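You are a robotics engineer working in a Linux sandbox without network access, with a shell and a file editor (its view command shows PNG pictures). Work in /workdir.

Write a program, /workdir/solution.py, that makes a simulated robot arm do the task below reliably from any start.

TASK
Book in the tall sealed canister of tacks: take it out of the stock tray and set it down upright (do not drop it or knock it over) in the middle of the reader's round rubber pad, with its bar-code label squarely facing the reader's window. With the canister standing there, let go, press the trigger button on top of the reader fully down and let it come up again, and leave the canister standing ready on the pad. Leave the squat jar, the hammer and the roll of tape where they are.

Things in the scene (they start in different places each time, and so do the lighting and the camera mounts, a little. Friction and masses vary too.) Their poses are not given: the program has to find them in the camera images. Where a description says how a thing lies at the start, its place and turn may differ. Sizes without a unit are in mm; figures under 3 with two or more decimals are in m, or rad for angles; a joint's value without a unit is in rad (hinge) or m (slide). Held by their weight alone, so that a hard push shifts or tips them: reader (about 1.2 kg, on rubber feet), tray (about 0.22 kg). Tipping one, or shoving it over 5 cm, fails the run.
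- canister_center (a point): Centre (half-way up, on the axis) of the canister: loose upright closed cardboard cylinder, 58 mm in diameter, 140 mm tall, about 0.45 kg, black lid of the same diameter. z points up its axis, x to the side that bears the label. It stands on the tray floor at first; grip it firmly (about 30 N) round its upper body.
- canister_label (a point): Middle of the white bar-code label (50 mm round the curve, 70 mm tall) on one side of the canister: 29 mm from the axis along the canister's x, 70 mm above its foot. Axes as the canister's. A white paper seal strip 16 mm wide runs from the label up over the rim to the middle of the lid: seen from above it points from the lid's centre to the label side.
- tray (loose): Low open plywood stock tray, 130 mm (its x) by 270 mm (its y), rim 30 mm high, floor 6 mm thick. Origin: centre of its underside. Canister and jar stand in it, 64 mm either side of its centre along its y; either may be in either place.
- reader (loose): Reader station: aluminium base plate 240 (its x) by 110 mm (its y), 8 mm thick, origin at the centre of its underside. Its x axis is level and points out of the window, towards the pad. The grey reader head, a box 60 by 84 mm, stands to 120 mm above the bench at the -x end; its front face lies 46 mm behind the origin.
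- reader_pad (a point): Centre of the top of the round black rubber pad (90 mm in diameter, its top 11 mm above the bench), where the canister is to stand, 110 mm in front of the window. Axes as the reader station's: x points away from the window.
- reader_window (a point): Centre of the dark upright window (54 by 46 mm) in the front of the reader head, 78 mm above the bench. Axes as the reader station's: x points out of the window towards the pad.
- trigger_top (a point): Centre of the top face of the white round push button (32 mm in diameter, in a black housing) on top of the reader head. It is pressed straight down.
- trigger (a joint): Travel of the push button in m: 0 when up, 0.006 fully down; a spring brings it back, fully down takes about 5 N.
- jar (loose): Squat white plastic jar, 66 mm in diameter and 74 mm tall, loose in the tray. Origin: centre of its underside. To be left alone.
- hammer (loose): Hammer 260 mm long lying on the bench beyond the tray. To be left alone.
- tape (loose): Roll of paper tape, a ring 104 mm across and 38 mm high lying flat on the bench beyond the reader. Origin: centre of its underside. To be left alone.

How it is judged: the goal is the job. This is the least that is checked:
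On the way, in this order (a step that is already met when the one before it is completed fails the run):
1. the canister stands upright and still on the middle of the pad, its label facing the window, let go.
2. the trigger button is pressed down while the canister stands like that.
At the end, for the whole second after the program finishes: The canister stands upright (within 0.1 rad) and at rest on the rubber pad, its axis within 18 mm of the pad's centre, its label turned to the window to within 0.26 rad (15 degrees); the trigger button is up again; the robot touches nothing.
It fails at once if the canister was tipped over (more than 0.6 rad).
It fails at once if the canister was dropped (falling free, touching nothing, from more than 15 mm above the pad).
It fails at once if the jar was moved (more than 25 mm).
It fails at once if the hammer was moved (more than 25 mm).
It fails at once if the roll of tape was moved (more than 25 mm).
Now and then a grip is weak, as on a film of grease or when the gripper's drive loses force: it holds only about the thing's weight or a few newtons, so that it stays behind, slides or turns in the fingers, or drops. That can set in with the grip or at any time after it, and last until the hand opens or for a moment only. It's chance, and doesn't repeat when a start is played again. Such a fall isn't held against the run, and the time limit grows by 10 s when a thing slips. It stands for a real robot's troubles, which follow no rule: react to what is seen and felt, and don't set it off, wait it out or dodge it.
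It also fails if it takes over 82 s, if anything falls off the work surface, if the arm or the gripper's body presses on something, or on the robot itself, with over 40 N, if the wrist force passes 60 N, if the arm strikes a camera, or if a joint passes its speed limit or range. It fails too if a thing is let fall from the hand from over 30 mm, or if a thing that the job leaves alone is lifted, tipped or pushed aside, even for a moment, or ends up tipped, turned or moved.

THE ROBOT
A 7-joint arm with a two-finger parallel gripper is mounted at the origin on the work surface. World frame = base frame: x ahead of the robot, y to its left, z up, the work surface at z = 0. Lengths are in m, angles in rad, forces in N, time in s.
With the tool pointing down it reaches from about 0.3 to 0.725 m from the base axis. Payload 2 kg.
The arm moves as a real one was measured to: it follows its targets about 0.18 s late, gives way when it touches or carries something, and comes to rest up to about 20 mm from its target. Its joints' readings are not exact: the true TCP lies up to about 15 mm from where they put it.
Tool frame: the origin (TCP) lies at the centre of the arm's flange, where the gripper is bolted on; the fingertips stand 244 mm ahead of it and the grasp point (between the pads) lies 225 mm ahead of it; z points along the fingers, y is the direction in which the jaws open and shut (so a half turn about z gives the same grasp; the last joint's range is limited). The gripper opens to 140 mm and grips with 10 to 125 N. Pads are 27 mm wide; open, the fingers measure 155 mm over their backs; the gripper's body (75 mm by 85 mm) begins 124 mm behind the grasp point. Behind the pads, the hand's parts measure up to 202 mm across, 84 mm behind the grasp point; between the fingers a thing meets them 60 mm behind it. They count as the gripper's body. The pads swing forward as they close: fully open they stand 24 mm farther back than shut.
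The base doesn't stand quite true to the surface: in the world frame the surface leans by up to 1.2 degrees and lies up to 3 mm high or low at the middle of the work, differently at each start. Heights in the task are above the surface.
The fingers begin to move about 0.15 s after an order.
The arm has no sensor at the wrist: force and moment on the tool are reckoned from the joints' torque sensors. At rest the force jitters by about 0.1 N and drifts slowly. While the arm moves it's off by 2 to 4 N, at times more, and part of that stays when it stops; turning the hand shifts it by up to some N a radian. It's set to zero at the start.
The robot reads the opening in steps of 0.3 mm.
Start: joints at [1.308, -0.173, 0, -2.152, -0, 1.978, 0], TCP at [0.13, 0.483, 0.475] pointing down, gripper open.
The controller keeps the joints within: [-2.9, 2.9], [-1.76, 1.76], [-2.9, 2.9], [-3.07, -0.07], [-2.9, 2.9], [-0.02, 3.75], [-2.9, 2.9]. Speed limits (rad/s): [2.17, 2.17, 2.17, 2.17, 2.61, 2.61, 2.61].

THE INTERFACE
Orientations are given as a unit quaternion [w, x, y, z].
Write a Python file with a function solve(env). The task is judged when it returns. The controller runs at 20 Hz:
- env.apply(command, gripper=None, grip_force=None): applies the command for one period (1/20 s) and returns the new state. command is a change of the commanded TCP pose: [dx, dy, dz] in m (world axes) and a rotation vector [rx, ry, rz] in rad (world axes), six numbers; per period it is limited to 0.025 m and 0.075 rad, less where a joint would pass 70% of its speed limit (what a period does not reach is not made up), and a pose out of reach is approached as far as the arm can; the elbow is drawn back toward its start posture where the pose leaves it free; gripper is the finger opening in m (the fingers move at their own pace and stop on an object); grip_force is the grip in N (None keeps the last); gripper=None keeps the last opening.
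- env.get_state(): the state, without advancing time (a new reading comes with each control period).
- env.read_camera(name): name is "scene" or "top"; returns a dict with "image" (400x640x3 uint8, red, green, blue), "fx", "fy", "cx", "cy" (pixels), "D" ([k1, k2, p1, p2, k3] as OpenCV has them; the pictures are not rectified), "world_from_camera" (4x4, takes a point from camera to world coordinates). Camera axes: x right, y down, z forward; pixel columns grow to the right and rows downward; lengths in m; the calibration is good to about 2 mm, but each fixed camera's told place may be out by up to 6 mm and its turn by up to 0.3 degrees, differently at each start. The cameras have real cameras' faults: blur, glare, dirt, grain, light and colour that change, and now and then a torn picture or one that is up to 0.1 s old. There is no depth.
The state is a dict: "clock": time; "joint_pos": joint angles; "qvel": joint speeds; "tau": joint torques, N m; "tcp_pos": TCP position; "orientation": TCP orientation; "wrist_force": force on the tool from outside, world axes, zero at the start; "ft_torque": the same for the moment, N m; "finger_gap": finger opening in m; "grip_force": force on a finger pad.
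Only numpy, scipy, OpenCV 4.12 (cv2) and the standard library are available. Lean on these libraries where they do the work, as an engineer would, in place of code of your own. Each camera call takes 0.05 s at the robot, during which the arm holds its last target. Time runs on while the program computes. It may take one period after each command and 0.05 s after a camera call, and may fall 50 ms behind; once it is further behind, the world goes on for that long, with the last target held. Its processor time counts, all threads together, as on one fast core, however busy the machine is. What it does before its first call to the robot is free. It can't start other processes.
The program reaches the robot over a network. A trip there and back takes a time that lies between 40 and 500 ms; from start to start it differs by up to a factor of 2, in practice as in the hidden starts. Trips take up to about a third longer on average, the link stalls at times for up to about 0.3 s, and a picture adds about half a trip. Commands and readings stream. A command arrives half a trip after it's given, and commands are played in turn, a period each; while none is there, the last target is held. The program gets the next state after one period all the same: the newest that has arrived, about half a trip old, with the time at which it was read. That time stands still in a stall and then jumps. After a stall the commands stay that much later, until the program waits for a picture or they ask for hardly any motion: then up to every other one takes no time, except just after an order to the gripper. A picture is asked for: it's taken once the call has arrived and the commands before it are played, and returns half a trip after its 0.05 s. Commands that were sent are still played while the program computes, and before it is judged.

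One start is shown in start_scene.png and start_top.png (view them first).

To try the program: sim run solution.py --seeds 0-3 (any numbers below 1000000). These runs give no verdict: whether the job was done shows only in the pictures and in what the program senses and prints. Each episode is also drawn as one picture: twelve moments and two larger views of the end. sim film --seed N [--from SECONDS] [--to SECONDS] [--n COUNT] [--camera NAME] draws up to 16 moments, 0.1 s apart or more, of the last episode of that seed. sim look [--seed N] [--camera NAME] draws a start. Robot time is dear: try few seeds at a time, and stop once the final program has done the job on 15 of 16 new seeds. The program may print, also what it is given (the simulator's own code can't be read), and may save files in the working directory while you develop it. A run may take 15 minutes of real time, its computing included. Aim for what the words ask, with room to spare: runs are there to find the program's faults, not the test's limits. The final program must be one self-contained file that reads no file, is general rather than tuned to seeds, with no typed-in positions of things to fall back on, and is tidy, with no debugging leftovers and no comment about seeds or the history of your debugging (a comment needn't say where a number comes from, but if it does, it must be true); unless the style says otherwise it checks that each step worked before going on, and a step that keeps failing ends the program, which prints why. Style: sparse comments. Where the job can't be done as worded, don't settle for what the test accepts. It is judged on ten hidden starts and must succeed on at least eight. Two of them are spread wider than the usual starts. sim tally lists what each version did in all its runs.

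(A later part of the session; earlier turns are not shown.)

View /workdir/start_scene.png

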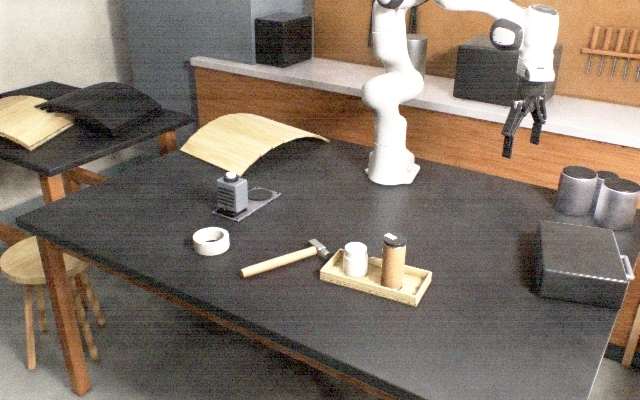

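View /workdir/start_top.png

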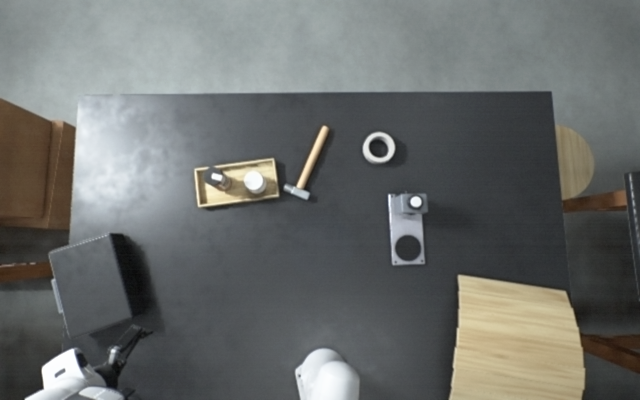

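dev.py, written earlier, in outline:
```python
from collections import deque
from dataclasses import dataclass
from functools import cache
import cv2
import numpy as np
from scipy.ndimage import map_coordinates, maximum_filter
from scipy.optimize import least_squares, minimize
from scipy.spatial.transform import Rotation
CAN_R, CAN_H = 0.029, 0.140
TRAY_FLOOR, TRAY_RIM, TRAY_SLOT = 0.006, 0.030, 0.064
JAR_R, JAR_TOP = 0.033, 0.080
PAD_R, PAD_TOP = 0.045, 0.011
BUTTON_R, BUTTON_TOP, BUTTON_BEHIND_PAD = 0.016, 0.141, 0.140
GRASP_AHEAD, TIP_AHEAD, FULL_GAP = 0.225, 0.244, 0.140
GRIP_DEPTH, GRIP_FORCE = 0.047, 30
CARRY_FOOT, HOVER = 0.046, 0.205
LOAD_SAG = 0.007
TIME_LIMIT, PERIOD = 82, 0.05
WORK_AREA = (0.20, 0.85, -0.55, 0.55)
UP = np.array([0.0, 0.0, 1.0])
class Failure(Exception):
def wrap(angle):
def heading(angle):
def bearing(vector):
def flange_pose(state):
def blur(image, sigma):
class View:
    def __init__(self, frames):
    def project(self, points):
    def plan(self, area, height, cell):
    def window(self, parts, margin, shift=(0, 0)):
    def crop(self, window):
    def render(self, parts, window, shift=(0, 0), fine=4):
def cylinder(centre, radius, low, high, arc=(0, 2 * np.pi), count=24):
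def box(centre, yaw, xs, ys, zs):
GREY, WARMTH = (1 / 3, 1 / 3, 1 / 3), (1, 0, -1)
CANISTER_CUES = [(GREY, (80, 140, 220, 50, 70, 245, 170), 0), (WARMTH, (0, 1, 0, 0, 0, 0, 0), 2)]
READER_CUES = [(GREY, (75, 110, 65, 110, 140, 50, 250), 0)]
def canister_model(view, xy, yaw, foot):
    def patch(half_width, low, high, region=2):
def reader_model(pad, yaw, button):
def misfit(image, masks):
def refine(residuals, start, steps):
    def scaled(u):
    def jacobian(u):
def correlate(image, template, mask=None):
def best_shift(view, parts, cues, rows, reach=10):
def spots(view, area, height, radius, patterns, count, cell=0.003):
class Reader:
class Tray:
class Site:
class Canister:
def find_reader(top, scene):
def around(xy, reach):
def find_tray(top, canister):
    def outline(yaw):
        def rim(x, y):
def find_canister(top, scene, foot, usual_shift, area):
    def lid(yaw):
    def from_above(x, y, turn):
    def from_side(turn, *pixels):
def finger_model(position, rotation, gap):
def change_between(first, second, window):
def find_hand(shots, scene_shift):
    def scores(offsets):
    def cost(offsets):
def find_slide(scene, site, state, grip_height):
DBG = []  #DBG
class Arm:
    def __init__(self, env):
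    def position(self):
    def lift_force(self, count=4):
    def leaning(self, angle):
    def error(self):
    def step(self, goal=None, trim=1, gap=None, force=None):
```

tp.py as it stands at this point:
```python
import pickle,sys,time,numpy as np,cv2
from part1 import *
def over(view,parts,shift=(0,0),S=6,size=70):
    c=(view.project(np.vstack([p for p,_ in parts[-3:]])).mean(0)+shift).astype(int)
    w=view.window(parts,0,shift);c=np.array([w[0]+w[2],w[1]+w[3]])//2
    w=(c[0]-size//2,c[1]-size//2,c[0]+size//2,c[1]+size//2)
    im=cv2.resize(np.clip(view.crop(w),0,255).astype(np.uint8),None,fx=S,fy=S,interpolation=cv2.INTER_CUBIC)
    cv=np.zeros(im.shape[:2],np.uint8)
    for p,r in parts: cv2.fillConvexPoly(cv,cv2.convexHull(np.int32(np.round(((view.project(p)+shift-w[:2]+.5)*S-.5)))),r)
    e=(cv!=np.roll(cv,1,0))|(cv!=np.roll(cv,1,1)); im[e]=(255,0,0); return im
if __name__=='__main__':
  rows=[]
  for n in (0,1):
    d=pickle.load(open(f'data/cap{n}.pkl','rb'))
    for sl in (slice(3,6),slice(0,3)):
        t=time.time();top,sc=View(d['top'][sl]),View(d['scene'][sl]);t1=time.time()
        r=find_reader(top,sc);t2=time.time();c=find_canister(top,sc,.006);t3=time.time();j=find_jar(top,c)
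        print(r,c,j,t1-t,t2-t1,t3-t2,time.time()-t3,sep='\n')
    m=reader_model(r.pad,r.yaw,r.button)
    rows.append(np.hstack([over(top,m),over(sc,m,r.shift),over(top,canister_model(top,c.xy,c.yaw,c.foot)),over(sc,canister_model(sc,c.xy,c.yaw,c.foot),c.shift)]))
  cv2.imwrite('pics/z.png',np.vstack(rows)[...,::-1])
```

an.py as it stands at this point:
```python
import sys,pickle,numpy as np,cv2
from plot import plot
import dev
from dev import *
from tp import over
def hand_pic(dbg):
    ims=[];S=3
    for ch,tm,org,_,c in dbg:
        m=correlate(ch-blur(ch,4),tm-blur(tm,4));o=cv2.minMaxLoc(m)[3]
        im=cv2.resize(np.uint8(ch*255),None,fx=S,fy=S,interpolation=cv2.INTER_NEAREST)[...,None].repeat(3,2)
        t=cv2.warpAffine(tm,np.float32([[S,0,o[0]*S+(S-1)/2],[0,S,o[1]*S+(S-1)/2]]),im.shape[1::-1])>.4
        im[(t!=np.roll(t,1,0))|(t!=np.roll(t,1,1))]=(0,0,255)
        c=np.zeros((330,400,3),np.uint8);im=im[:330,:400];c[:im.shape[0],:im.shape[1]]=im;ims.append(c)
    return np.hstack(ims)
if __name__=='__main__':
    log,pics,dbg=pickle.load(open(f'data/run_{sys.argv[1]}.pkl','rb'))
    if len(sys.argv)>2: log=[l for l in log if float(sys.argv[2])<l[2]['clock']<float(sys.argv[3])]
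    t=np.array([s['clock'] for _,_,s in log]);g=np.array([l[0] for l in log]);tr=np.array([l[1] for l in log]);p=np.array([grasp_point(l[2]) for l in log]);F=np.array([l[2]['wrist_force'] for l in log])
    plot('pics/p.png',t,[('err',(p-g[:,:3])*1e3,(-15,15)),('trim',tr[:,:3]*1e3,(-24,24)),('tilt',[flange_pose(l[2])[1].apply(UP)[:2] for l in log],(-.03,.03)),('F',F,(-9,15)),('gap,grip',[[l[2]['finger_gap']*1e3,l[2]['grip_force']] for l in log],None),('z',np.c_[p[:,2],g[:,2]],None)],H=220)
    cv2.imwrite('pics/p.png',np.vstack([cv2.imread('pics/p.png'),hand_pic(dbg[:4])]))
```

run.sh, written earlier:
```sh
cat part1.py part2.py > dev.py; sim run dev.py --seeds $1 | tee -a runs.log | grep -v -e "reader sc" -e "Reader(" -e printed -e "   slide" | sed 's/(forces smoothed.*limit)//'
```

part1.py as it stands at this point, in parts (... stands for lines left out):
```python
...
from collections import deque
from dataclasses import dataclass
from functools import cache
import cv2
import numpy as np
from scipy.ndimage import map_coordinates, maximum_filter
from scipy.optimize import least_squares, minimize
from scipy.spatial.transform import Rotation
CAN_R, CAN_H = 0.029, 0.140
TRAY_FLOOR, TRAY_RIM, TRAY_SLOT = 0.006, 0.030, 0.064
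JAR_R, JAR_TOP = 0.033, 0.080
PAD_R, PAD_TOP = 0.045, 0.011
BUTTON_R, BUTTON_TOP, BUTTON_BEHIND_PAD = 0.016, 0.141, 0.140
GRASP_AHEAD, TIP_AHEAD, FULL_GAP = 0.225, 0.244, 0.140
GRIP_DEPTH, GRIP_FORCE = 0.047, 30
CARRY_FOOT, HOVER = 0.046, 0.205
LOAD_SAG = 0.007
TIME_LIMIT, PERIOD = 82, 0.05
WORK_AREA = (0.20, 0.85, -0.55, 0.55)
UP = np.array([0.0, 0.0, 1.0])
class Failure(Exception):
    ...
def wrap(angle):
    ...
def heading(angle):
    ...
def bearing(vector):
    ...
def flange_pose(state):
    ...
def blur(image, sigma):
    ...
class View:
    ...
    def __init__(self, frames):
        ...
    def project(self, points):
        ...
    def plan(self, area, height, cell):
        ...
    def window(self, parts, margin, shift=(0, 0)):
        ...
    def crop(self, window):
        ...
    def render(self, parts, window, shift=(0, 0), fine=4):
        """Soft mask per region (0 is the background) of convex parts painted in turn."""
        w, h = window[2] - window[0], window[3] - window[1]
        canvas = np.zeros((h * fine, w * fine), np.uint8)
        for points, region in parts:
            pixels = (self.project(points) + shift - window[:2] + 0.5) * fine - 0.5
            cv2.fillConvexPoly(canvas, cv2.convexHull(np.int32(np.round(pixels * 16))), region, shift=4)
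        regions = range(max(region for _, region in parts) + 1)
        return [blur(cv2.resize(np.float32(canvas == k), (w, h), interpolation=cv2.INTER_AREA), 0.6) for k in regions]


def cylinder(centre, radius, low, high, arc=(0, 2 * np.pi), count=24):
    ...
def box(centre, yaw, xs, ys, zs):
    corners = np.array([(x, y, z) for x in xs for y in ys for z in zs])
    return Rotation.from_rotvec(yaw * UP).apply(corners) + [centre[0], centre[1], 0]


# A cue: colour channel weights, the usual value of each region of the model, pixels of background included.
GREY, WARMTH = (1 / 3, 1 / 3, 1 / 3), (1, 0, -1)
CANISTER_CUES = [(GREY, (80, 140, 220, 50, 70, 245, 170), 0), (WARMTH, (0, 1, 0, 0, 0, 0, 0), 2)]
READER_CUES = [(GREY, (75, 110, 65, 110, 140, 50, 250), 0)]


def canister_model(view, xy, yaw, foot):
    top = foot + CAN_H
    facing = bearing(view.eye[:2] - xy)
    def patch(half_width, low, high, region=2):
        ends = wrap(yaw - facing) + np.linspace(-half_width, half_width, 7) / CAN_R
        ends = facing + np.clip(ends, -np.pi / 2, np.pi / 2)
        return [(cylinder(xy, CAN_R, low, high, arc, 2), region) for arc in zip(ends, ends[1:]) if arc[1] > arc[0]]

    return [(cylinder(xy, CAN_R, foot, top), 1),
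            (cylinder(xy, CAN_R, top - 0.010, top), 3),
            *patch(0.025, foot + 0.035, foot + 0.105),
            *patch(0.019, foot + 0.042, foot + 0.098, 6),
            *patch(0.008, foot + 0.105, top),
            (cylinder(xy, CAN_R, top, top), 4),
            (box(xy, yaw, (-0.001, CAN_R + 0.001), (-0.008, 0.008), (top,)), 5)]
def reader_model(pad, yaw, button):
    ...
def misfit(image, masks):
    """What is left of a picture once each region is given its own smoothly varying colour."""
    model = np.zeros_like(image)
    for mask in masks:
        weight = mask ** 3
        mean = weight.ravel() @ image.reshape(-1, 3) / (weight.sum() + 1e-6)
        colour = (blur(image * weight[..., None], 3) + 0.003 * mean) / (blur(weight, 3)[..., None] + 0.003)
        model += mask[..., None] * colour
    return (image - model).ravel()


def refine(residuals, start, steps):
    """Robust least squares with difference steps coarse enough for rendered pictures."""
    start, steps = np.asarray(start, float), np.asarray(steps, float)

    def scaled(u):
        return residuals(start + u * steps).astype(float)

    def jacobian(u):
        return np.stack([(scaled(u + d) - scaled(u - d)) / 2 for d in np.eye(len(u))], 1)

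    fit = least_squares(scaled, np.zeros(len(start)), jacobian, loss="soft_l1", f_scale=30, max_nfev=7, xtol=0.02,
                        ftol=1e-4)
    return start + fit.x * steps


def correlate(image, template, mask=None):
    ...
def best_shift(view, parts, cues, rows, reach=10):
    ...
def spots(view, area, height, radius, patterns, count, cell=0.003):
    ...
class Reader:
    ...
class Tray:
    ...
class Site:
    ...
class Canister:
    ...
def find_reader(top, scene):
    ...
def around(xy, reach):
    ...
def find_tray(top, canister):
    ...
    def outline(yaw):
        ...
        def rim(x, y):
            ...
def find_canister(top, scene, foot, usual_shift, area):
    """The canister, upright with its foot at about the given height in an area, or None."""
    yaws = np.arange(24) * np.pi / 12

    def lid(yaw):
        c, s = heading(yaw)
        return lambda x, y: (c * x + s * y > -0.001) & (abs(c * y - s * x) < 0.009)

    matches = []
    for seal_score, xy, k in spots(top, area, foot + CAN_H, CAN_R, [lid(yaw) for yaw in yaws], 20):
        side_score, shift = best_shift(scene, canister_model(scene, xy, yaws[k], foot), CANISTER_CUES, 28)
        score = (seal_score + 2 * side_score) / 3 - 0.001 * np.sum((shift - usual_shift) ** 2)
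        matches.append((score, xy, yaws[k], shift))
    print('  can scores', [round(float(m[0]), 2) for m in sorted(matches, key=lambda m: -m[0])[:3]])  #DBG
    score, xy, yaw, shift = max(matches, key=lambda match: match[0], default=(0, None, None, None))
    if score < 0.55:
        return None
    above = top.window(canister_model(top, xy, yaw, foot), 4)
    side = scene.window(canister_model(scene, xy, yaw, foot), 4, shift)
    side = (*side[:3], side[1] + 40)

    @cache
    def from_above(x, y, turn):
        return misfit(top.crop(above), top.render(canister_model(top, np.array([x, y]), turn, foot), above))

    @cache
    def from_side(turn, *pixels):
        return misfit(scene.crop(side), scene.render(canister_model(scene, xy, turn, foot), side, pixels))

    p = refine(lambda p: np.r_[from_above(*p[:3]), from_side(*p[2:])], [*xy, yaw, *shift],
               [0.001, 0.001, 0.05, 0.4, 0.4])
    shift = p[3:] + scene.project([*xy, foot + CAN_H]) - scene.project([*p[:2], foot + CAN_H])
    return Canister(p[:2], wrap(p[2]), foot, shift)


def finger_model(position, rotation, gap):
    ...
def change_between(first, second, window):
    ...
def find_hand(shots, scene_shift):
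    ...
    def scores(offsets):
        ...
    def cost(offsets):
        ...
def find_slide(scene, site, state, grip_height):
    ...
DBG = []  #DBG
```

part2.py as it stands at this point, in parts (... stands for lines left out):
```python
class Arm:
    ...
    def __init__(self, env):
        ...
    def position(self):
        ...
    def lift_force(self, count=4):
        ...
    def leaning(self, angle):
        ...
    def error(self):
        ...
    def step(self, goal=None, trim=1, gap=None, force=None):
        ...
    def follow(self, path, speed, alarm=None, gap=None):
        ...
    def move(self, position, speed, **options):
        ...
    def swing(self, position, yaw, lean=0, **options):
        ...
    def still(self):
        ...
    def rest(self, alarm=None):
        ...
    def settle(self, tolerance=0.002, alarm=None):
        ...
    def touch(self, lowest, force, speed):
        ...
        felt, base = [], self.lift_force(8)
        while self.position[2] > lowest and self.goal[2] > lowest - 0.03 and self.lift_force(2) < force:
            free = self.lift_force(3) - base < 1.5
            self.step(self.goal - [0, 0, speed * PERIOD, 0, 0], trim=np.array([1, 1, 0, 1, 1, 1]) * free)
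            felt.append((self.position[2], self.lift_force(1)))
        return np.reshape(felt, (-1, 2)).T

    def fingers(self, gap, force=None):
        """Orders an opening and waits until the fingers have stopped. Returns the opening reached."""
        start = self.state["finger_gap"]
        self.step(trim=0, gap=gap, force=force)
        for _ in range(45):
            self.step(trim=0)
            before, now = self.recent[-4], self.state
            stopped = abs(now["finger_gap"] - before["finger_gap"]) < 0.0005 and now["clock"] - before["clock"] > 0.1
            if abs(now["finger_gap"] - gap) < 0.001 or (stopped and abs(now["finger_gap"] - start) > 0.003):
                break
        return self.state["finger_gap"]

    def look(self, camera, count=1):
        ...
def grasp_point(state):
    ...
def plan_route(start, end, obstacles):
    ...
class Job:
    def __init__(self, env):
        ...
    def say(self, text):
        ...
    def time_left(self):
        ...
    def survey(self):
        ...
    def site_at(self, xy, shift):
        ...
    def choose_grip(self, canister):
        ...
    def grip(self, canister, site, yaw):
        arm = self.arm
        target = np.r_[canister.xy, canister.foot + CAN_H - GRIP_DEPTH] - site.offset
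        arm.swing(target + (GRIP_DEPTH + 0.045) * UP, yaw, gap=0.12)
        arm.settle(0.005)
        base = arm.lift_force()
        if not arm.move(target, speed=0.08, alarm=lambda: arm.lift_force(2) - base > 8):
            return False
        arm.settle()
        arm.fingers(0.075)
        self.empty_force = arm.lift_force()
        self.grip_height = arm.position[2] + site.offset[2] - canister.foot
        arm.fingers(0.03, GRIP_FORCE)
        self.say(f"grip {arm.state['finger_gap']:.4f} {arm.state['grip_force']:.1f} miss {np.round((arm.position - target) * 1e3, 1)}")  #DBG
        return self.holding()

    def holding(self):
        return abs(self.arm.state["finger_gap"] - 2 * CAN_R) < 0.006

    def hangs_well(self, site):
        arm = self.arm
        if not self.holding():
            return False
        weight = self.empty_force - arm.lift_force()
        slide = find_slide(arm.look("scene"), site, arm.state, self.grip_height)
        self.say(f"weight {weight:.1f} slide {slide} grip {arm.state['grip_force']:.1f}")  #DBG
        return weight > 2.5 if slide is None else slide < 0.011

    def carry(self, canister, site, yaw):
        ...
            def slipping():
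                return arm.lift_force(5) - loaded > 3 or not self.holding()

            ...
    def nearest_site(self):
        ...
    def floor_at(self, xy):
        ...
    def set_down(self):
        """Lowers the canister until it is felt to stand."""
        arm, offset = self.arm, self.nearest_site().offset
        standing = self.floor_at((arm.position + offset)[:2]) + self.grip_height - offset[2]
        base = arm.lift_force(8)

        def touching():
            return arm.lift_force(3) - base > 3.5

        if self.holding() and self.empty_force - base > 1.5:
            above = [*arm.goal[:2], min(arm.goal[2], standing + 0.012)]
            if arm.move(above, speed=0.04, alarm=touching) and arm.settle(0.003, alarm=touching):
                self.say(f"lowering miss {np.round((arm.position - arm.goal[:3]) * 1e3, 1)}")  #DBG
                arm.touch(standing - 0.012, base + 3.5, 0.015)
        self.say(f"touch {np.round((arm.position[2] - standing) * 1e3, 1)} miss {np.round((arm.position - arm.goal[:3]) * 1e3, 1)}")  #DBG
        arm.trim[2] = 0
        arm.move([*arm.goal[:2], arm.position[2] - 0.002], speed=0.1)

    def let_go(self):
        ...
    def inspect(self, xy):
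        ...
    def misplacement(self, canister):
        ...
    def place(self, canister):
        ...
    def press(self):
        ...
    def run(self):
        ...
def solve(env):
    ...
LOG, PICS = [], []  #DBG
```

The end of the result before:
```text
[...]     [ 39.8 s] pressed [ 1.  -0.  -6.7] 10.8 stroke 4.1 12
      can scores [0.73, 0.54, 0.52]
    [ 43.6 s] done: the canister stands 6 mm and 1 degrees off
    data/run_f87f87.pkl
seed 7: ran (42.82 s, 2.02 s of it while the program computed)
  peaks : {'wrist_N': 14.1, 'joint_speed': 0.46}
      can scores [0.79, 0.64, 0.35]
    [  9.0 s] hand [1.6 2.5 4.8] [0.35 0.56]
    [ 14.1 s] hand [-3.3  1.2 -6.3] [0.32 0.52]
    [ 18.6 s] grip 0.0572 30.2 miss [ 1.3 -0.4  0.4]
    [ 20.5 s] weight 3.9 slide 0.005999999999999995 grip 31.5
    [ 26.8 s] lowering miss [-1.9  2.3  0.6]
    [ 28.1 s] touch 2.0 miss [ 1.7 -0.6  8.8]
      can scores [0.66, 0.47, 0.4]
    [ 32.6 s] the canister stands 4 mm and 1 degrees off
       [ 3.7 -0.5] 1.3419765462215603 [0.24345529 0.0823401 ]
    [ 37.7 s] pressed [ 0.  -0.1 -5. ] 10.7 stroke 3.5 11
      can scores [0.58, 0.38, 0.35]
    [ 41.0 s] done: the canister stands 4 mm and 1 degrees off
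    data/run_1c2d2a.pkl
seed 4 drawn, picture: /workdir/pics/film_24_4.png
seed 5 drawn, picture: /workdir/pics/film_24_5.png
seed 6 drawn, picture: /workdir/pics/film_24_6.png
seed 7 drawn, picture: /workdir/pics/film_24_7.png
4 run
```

```bash
cd /workdir; cat > fv.py <<'E'
import pickle,sys;from dev import *
from tp import over
rows=[]
for n in sys.argv[1:]:
    _,pics,dbg=pickle.load(open(f'data/run_{n}.pkl','rb'))
    t0,s0=View(pics[0][1]),View(pics[1][1]);r=find_reader(t0,s0);c0=find_canister(t0,s0,.006,r.shift,WORK_AREA)
    top,sc=View(pics[-2][1]),View(pics[-1][1]);c=find_canister(top,sc,.011,r.shift,around(r.pad,.1))
    print(n,np.degrees(wrap(c.yaw-r.yaw-np.pi)),(c.xy-r.pad)*1e3)
    dot=[(cylinder(c.xy,.0001,.1,.1),1)]
    rows.append(np.hstack([over(t0,canister_model(t0,c0.xy,c0.yaw,.006),S=7,size=40),over(s0,canister_model(s0,c0.xy,c0.yaw,.006),c0.shift,S=5,size=56),over(top,canister_model(top,c.xy,c.yaw,.011),S=7,size=40),over(top,dot,S=4,size=70),over(sc,canister_model(sc,c.xy,c.yaw,.011),c.shift,S=5,size=56),over(sc,dot,S=4,size=70)]))
cv2.imwrite('pics/z.png',np.vstack(rows)[...,::-1])
E
python3 fv.py bc2f97 8b5805 f87f87 1c2d2a 86b57d| grep -v -e score -e reader; python3 an.py 8b5805
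```

View /workdir/pics/z.png

View /workdir/pics/p.png

```text
bc2f97 0.37452986798331855 [ 4.76048786 -0.22308071]
8b5805 -7.95759594006321 [-0.67759088  5.91171336]
f87f87 1.071843562750012 [5.54199675 2.11210729]
1c2d2a 1.2392967736158205 [ 3.725559   -0.50981708]
86b57d 0.20343962190024148 [-0.84331872  1.65487872]
```

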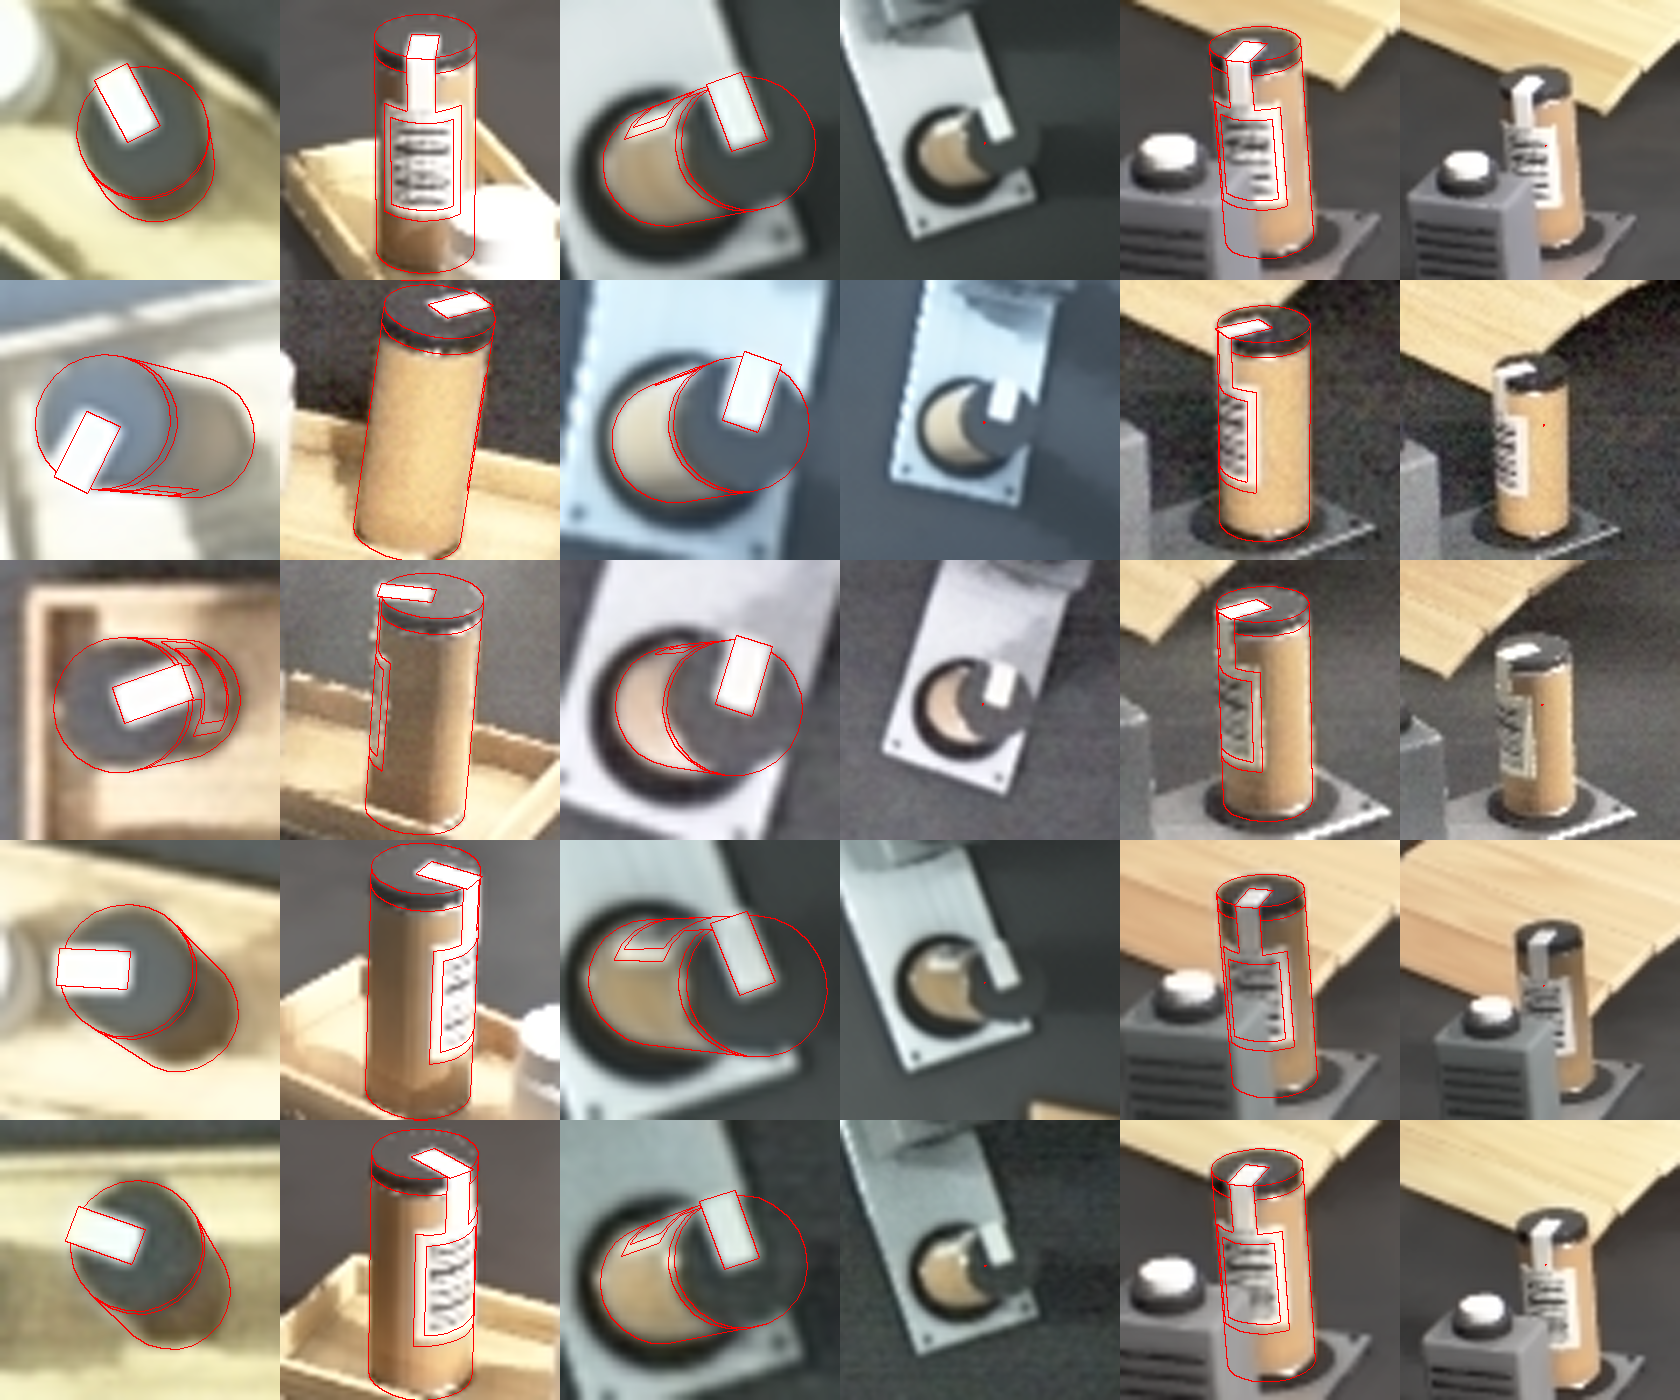

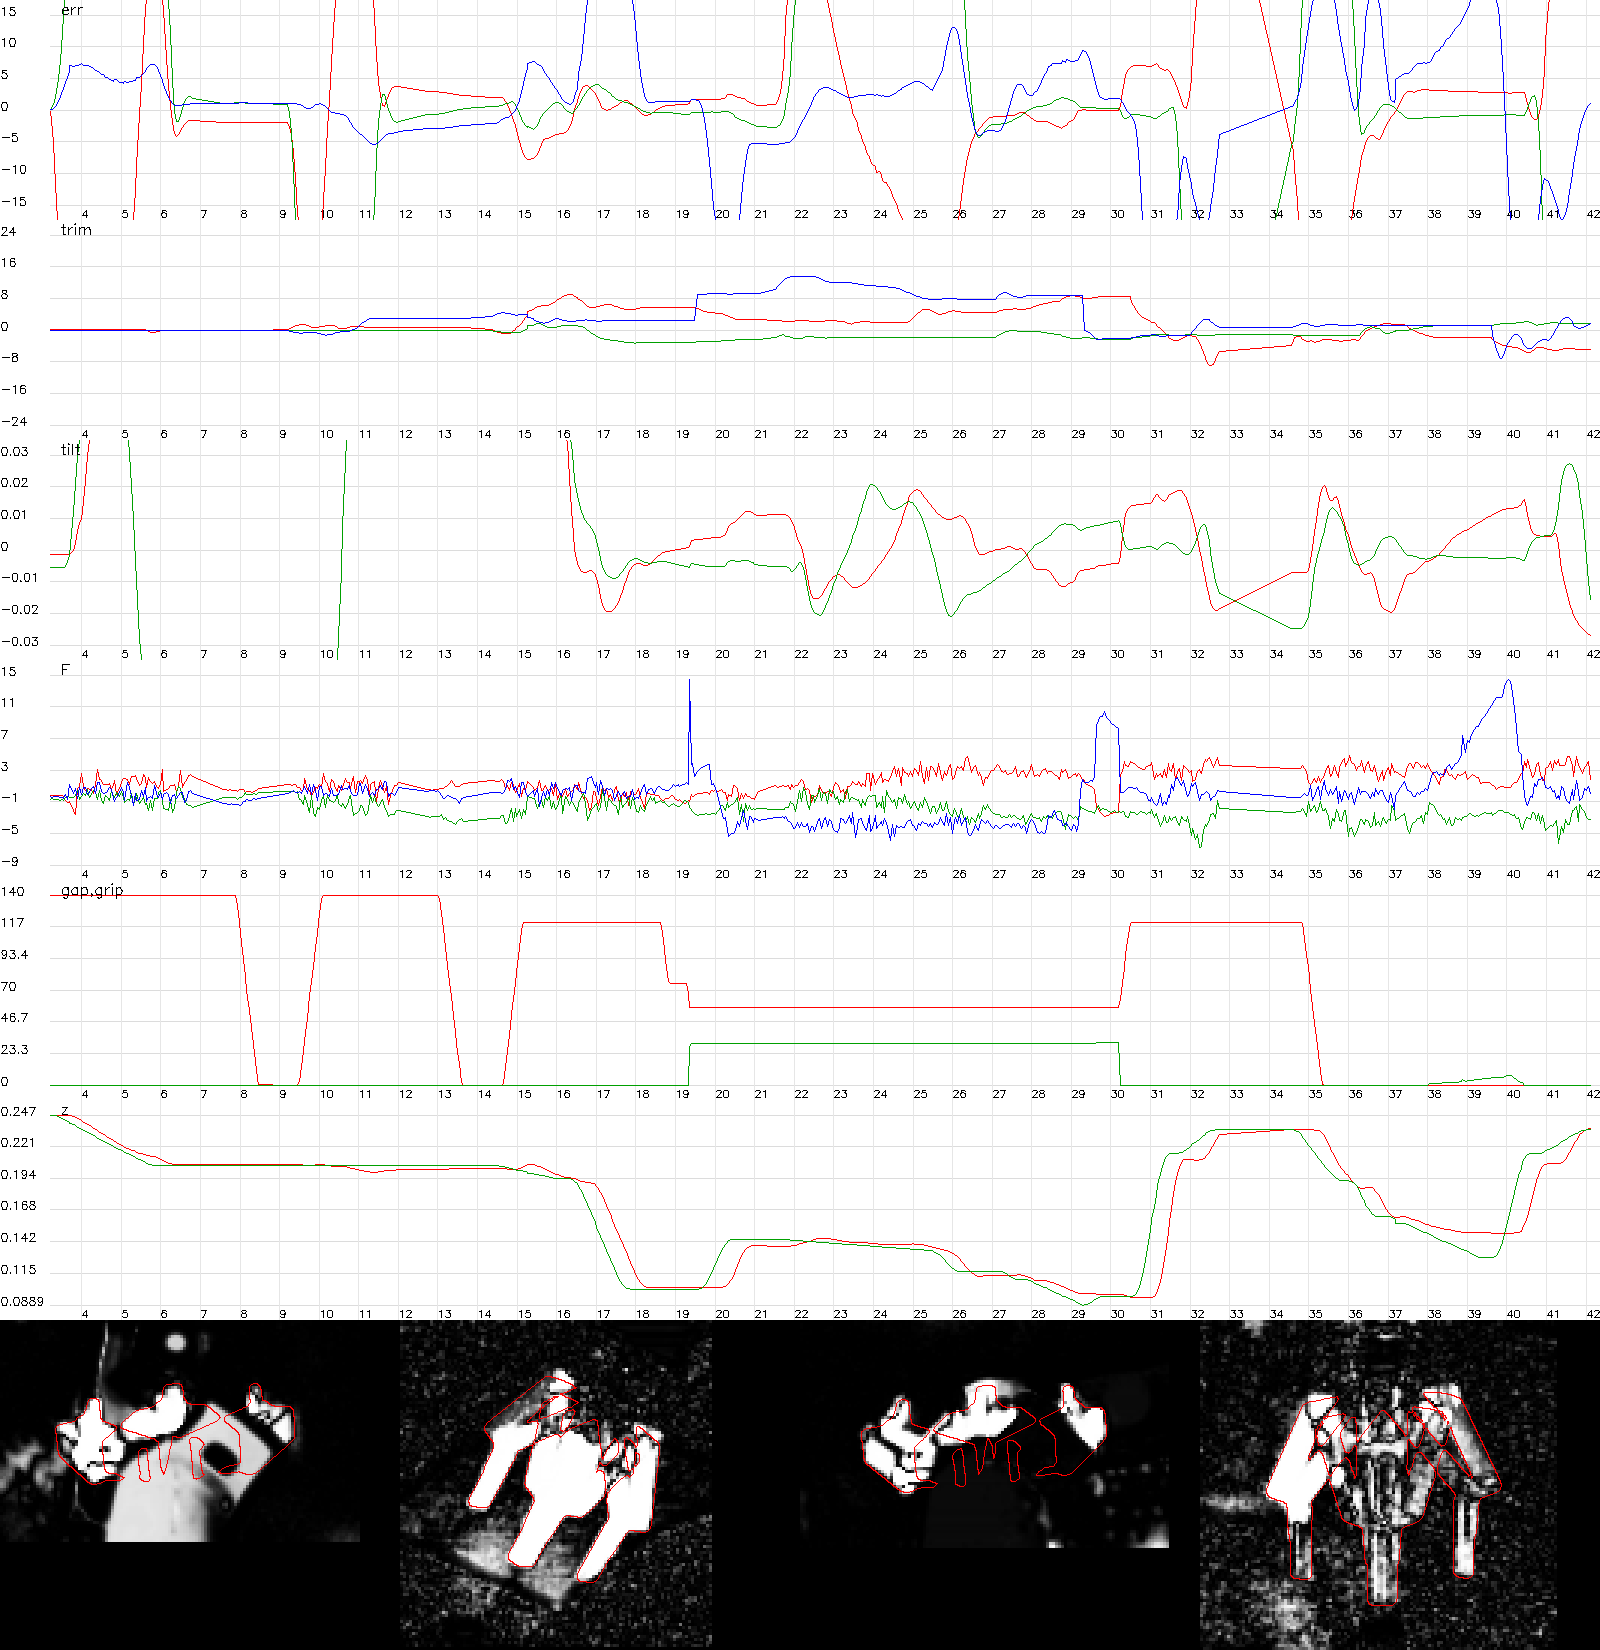

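```bash
cd /workdir; python3 - <<'E'
s=open('part1.py').read()
s=s.replace('''CANISTER_CUES = [(GREY, (80, 140, 220, 50, 70, 245, 170), 0), (WARMTH, (0, 1, 0, 0, 0, 0, 0), 2)]''','''CARDBOARD = (0, 1, 0, 0, 0, 0, 0)
CANISTER_CUES = [(GREY, (80, 140, 220, 50, 70, 245, 170), 0), (WARMTH, CARDBOARD, 0), (WARMTH, CARDBOARD, 2)]''')
open('part1.py','w').write(s)
E
cat > ty.py <<'E'
import pickle,sys,io,contextlib,time,numpy as np
src=open('part1.py').read()
V={'base':[], 'long':[('max_nfev=7, xtol=0.02','max_nfev=25, xtol=0.001'),('ftol=1e-4','ftol=1e-6')],
 'lin':[('f_scale=30','f_scale=300')],
 'sig6':[('None], 3) + 0.003','None], 6) + 0.003'),('blur(weight, 3)','blur(weight, 6)')],
 'blur.9':[('INTER_AREA), 0.6)','INTER_AREA), 0.9)')],
 'grow':[('(-0.001, CAN_R + 0.001), (-0.008, 0.008)','(-0.002, CAN_R + 0.002), (-0.009, 0.009)'),('patch(0.025,','patch(0.026,'),('patch(0.008,','patch(0.009,')]}
runs={n:pickle.load(open(f'data/run_{n}.pkl','rb'))[1] for n in sys.argv[1:]}
for v,reps in V.items():
    s=src
    for a,b in reps: assert a in s,a; s=s.replace(a,b)
    g={'__name__':'__main__'};exec(s,g);out=[];t=time.process_time()
    for n,pics in runs.items():
        with contextlib.redirect_stdout(io.StringIO()) as f:
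            View=g['View'];t0,s0=View(pics[0][1]),View(pics[1][1]);r=g['find_reader'](t0,s0);c0=g['find_canister'](t0,s0,.006,r.shift,g['WORK_AREA']);o='%6.1f |'%np.degrees(c0.yaw)
            for k in (-4,-2):
                c=g['find_canister'](View(pics[k][1]),View(pics[k+1][1]),.011,r.shift,g['around'](r.pad,.1))
                o+=' %5.1f (%4.1f %4.1f)'%(np.degrees(g['wrap'](c.yaw-r.yaw-np.pi)),*(c.xy-r.pad)*1e3)
        print(v,n,o,f.getvalue().splitlines()[2:] if v=='base' else '')
    print(time.process_time()-t)
E
OMP_NUM_THREADS=1 python3 ty.py 80b729 7f0e7e 274dc5 bc2f97 8b5805 f87f87 1c2d2a
```

```text
base 80b729  135.2 |   3.9 (-2.2  1.5)   3.7 (-2.2  1.5) ['  can scores [0.84, 0.66, 0.51]', '  can scores [0.83, 0.6, 0.56]', '  can scores [0.77, 0.64, 0.6]']
base 7f0e7e   88.4 |  -0.8 (-0.9 -0.4)  -1.3 (-0.8 -0.3) ['  can scores [0.9, 0.63, 0.49]', '  can scores [0.91, 0.74, 0.62]', '  can scores [0.91, 0.74, 0.62]']
base 274dc5   62.7 |  -0.7 (-3.9 -2.9)  -0.7 (-3.6 -2.8) ['  can scores [0.83, 0.54, 0.52]', '  can scores [0.83, 0.6, 0.57]', '  can scores [0.83, 0.6, 0.57]']
base bc2f97   28.7 |   0.3 ( 4.8 -0.2)   0.4 ( 4.8 -0.2) ['  can scores [0.8, 0.51, 0.49]', '  can scores [0.72, 0.28, 0.28]', '  can scores [0.72, 0.28, 0.27]']
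base 8b5805  154.3 |  -8.2 (-0.7  6.0)  -8.0 (-0.7  5.9) ['  can scores [0.88, 0.45, 0.44]', '  can scores [0.86, 0.62, 0.61]', '  can scores [0.86, 0.62, 0.61]']
base f87f87  -69.6 |   1.1 ( 5.6  2.2)   1.1 ( 5.5  2.1) ['  can scores [0.74, 0.65, 0.61]', '  can scores [0.8, 0.6, 0.57]', '  can scores [0.78, 0.61, 0.58]']
base 1c2d2a   88.7 |   1.1 ( 3.5 -0.5)   1.2 ( 3.7 -0.5) ['  can scores [0.8, 0.69, 0.42]', '  can scores [0.71, 0.52, 0.46]', '  can scores [0.64, 0.41, 0.35]']
23.423929346
long 80b729  135.2 |   4.2 (-2.2  1.6)   4.3 (-2.4  1.4) 
long 7f0e7e   88.4 |  -0.8 (-0.9 -0.4)  -1.3 (-0.8 -0.3) 
long 274dc5   62.7 |  -0.7 (-3.8 -2.9)  -1.4 (-3.4 -2.5) 
long bc2f97   28.7 |   0.3 ( 4.8 -0.2)   0.3 ( 4.8 -0.2) 
long 8b5805  154.3 |  -8.2 (-0.7  6.0)  -8.0 (-0.7  5.9) 
long f87f87  -69.6 |   1.5 ( 5.6  2.1)   0.5 ( 5.6  2.2) 
long 1c2d2a   88.8 |   1.3 ( 3.6 -0.5)   1.2 ( 3.7 -0.5) 
25.053156300999998
lin 80b729  135.2 |   4.6 (-1.5  1.9)   4.8 (-1.5  1.9) 
lin 7f0e7e   89.0 |  -1.4 (-0.7 -0.1)  -1.4 (-0.7 -0.1) 
lin 274dc5   62.4 |  -2.6 (-3.2 -2.4)  -3.0 (-3.1 -2.3) 
lin bc2f97   28.2 |  -0.2 ( 4.3 -0.3)  -0.2 ( 4.4 -0.2) 
lin 8b5805  154.1 |  -7.1 (-0.7  6.1)  -7.0 (-0.7  6.1) 
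lin f87f87  -69.2 |   1.4 ( 5.5  2.0)   1.3 ( 5.5  2.1) 
lin 1c2d2a   89.2 |   0.9 ( 3.6 -0.3)   0.9 ( 3.8 -0.3) 
22.565384847000004
sig6 80b729  134.8 |   3.8 (-2.7  1.5)   5.9 (-2.8  0.9) 
sig6 7f0e7e   89.3 |  -0.4 (-0.9 -0.4)  -0.5 (-1.0 -0.4) 
sig6 274dc5   62.5 |  -3.8 (-3.9 -2.4)  -3.1 (-3.9 -2.4) 
sig6 bc2f97   29.3 |   0.9 ( 6.4  0.3)   1.0 ( 6.3  0.2) 
sig6 8b5805  155.1 |  -8.7 (-0.6  6.3)  -9.1 (-0.6  6.5) 
sig6 f87f87  -69.3 |  -1.0 ( 7.1  2.9)  -1.5 ( 7.2  2.8) 
sig6 1c2d2a   88.0 |   1.4 ( 3.6 -0.7)   1.9 ( 4.5 -0.4) 
23.938385652000008
blur.9 80b729  134.9 |   4.4 (-2.4  1.5)   6.8 (-2.3  1.3) 
blur.9 7f0e7e   90.6 |  -0.5 (-1.0 -0.4)  -0.5 (-1.1 -0.4) 
blur.9 274dc5   62.4 |  -0.4 (-3.7 -3.1)  -0.1 (-3.6 -3.0) 
blur.9 bc2f97   29.4 |   0.1 ( 4.8 -0.0)  -1.1 ( 4.7  0.1) 
blur.9 8b5805  155.7 |  -7.1 (-0.9  6.0)  -6.9 (-0.6  5.9) 
blur.9 f87f87  -69.4 |   0.5 ( 5.9  2.3)  -0.9 ( 5.7  2.7) 
blur.9 1c2d2a   88.4 |   0.8 ( 3.4 -0.6)   0.2 ( 3.9 -0.3) 
22.860612911999993
grow 80b729  138.7 |   4.2 (-1.8  1.5)   5.0 (-1.9  1.6) 
grow 7f0e7e   90.0 |  -1.6 (-0.7 -0.2)  -1.7 (-0.8 -0.1) 
grow 274dc5   63.4 |  -2.8 (-2.5 -2.3)  -2.8 (-2.4 -2.2) 
grow bc2f97   29.0 |  -0.2 ( 5.3  0.2)  -0.4 ( 5.3  0.3) 
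grow 8b5805  154.3 |  -7.9 (-0.1  5.9)  -8.1 (-0.1  5.9) 
grow f87f87  -68.8 |  -0.6 ( 6.5  2.7)  -0.3 ( 6.4  2.6) 
grow 1c2d2a   90.4 |   0.0 ( 3.8 -0.1)  -0.6 ( 3.9  0.0) 
23.09163308699999
```

```bash
cd /workdir; python3 - <<'E'
s=open('part2.py').read()
def rep(a,b):
    global s
    assert a in s,a
    s=s.replace(a,b)
rep('''        arm.fingers(0.075)
        self.empty_force = arm.lift_force()
''','''        for gap in np.r_[np.full(5, 0.08), np.linspace(0.08, 0.054, 10)]:
            arm.step(trim=0, gap=gap, force=GRIP_FORCE)
        self.empty_force = arm.lift_force(10)
''')
rep('''        arm.fingers(0.03, GRIP_FORCE)
''','''        arm.fingers(0.03)
''')
rep("def fingers(self, gap, force=None):","def fingers(self, gap):")
rep("self.step(trim=0, gap=gap, force=force)\n        for","self.step(trim=0, gap=gap)\n        for")
rep(" Returns the opening reached.","")
rep('''                break
        return self.state["finger_gap"]
''','''                break
''')
rep('''        arm.move([*arm.goal[:2], arm.position[2] - 0.002], speed=0.1)
''','''        arm.goal = np.r_[arm.goal[:2], arm.position[2] + 0.002, arm.goal[3:]]
        for _ in range(6):
            arm.step(trim=0)
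''')
rep('''{arm.state['grip_force']:.1f} miss''','''{arm.state['grip_force']:.1f} empty {self.empty_force:.1f} miss''')
rep('''        return self.holding()

''','''        return self.holding() and self.firm()

''')
rep("    def hangs_well",'''    def firm(self):
        return self.arm.state["grip_force"] > GRIP_FORCE / 2

    def hangs_well''')
rep("        if not self.holding():\n","        if not (self.holding() and self.firm()):\n")
rep("> 3 or not self.holding()","> 3 or not (self.holding() and self.firm())")
open('part2.py','w').write(s)
s=open('part1.py').read()
rep("score < 0.55","score < 0.5")
open('part1.py','w').write(s)
E
sh run.sh 8-15 | grep -v -e "can scores" -e lowering -e drawn
```

```text
seed 8: ran (51.1 s, 2.36 s of it while the program computed)
  peaks : {'wrist_N': 13.42, 'joint_speed': 0.48}
    [ 10.4 s] hand [ 1.5  0.8 -0.5] [0.33 0.59]
    [ 16.0 s] hand [-0.6  0.8 -0.4] [0.46 0.57]
    [ 23.9 s] grip 0.0572 29.7 empty 1.1 miss [ 0.8 -1.6  0.7]
    [ 25.9 s] weight 5.5 slide 0.005999999999999995 grip 30.5
    [ 33.9 s] touch 2.4 miss [ 2.1 -1.5 10.7]
    [ 38.5 s] the canister stands 4 mm and 1 degrees off
       [ 3.6 -0.9] -0.7380121550461188 [ 0.74499013 -0.50833377]
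    [ 45.5 s] pressed [-1.2  1.1 -4.9] 10.3 stroke 3.4 13
    [ 49.1 s] done: the canister stands 3 mm and 1 degrees off
    data/run_998b29.pkl
seed 9: ran (41.2 s, 2.5 s of it while the program computed)
  peaks : {'wrist_N': 14.84, 'joint_speed': 0.58}
    [  8.4 s] hand [ 6.9  6.3 -0. ] [0.34 0.57]
    [ 12.4 s] hand [5.  5.3 1.1] [0.39 0.51]
    [ 17.6 s] grip 0.0575 29.6 empty -1.3 miss [ 0.9 -0.2  1.6]
    [ 19.4 s] weight 5.2 slide 0.0029999999999999957 grip 30.7
    [ 25.9 s] touch 3.4 miss [-0.5  0.2 11.7]
    [ 30.1 s] the canister stands 10 mm and 2 degrees off
       [1.3 9.7] -2.2072790124669797 [ 0.03620956 -0.50599445]
    [ 35.7 s] pressed [ 0.4  0.6 -5.1] 10.9 stroke 2.8 12
    [ 39.2 s] done: the canister stands 10 mm and 2 degrees off
    data/run_2ff108.pkl
seed 10: ran (41.07 s, 2.23 s of it while the program computed)
  peaks : {'wrist_N': 14.0, 'joint_speed': 0.49}
    [  9.2 s] hand [-0.   4.5 -1.5] [0.39 0.53]
    [ 13.3 s] hand [ 0.1  2.6 -3.4] [0.37 0.58]
    [ 18.3 s] grip 0.0575 29.8 empty -1.0 miss [ 0.8 -0.7  1.2]
    [ 20.1 s] weight 3.9 slide 0.0029999999999999957 grip 30.5
    [ 25.8 s] touch 1.5 miss [ 0.8 -1.5  8.3]
    [ 29.9 s] the canister stands 2 mm and 2 degrees off
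       [1.5 1.9] 2.2553284932689293 [ 0.49088764 -0.60222781]
    [ 35.7 s] pressed [-0.4  0.8 -6.5] 11.3 stroke 3.3 12
    [ 39.1 s] done: the canister stands 3 mm and 1 degrees off
    data/run_ca3614.pkl
seed 11: ran (23.16 s, 1.49 s of it while the program computed)
  peaks : {'wrist_N': 3.93, 'joint_speed': 0.43}
    [  9.9 s] hand [-4.3  3.   0. ] [0.39 0.65]
    [ 14.6 s] hand [-3.  27.7  5.3] [0.03 0.45]
    [ 18.0 s] hand [-1.  28.9  7.3] [0.02 0.53]
    [ 21.6 s] hand [-23.1  17.3  -5.3] [0.06 0.59]
    [ 21.6 s] stopped: the fingers could not be made out in the pictures
    data/run_b53355.pkl
seed 12: ran (48.42 s, 2.53 s of it while the program computed)
  peaks : {'wrist_N': 14.72, 'joint_speed': 0.5}
    [ 10.6 s] hand [ 0.8  6.2 -2.4] [0.36 0.48]
    [ 15.7 s] hand [-3.5  5.6  1.6] [0.33 0.39]
    [ 20.8 s] grip 0.0575 29.7 empty 0.2 miss [-0.1 -1.5 -0.2]
    [ 22.7 s] weight 6.2 slide 0.0029999999999999957 grip 30.7
    [ 30.5 s] touch -0.8 miss [ 1.8 -2.2 10.4]
    [ 35.2 s] the canister stands 9 mm and 0 degrees off
       [2.8 8.5] 0.005503110460718863 [0.21109994 0.46944755]
    [ 42.8 s] pressed [-1.2  0.1 -3. ] 11.3 stroke 3.3 13
    [ 46.4 s] done: the canister stands 9 mm and 0 degrees off
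    data/run_b347d2.pkl
seed 13: ran (43.03 s, 2.43 s of it while the program computed)
  peaks : {'wrist_N': 12.08, 'joint_speed': 0.59}
    [  8.3 s] hand [5.9 5.6 1.3] [0.36 0.65]
    [ 12.9 s] hand [ 1.3  8.5 -3.2] [0.45 0.54]
    [ 17.9 s] grip 0.0572 30.1 empty 0.3 miss [-0.2 -0.5  0.4]
    [ 19.8 s] weight 5.5 slide 0.005999999999999995 grip 30.7
    [ 27.8 s] touch 2.5 miss [-1.   0.7 10. ]
    [ 32.3 s] the canister stands 3 mm and 1 degrees off
       [-1.6  2.2] -1.0839067397772828 [-0.31072194 -0.28201491]
    [ 37.7 s] pressed [ 0.7 -0.5 -5.9] 10.5 stroke 3.1 11
    [ 41.1 s] done: the canister stands 3 mm and 1 degrees off
    data/run_f9aff5.pkl
seed 14: ran (55.43 s, 2.81 s of it while the program computed)
  peaks : {'wrist_N': 14.32, 'joint_speed': 0.59}
    [  8.0 s] hand [ 0.5  7.7 -3.3] [0.33 0.61]
    [ 12.2 s] hand [-4.1  7.7 -0.4] [0.39 0.33]
    [ 16.7 s] grip 0.0575 29.9 empty -0.6 miss [-0.   0.8 -0.4]
    [ 18.4 s] weight 3.9 slide 0.005999999999999995 grip 30.4
    [ 24.9 s] touch -0.7 miss [ 0.7 -0.3  7.5]
    [ 29.0 s] the canister stands 16 mm and 2 degrees off
       [ 5.8 15.3] 2.130263322035046 [-0.05645249  0.3173602 ]
    [ 35.5 s] grip 0.0572 30.1 empty -1.0 miss [3.2 0.5 1.9]
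    [ 37.2 s] weight 3.7 slide 0.0029999999999999957 grip 30.4
    [ 40.5 s] touch 0.6 miss [0.8 0.2 8.8]
    [ 44.5 s] the canister stands 2 mm and 2 degrees off
       [-2.1 -0.6] 1.5736044400438927 [0.02927959 0.25155951]
    [ 50.2 s] pressed [ 0.6 -0.1 -5.4] 10.6 stroke 3.4 11
    [ 53.6 s] done: the canister stands 2 mm and 3 degrees off
    data/run_86fcc3.pkl
seed 15: ran (69.37 s, 3.53 s of it while the program computed)
  peaks : {'wrist_N': 13.61, 'joint_speed': 0.59}
    [  9.2 s] hand [2.6 8.9 7.5] [0.33 0.66]
    [ 14.7 s] hand [-4.4  7.  -4.1] [0.34 0.52]
    [ 19.3 s] grip 0.0572 29.8 empty 1.2 miss [1.2 0.4 1.6]
    [ 21.0 s] weight 2.6 slide 0.03899999999999999 grip 30.3
    [ 21.0 s] the canister slipped
    [ 21.8 s] touch 37.1 miss [ 1.2 -2.2 20.3]
    [ 25.9 s] the canister stands 734 mm and 44 degrees off
       [ 33.4 733.6] 44.48437991074529 [-0.80935414 -3.95814465]
    [ 31.6 s] grip 0.0572 30.0 empty 1.4 miss [0.9 0.4 2.5]
    [ 33.4 s] weight 2.9 slide 0.03899999999999999 grip 28.0
    [ 33.4 s] the canister slipped
    [ 34.2 s] touch 38.0 miss [ 0.5 -1.8 21.1]
    [ 38.4 s] the canister stands 735 mm and 44 degrees off
       [ 34.1 733.8] 44.34447507747943 [-0.75631376 -3.97848977]
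    [ 44.1 s] grip 0.0572 29.7 empty 1.5 miss [0.6 0.3 2.2]
    [ 45.9 s] weight 4.9 slide -3.469446951953614e-18 grip 30.6
    [ 54.3 s] touch 0.8 miss [ 1.4 -0.6  7.6]
    [ 58.6 s] the canister stands 3 mm and 2 degrees off
       [ 2.5 -2.1] -1.694571834447914 [ 0.09794606 -0.15628703]
    [ 64.1 s] pressed [ 0.9 -0.5 -5.7] 11.3 stroke 3.6 12
    [ 67.5 s] done: the canister stands 3 mm and 1 degrees off
    data/run_bfa283.pkl
8 run
```

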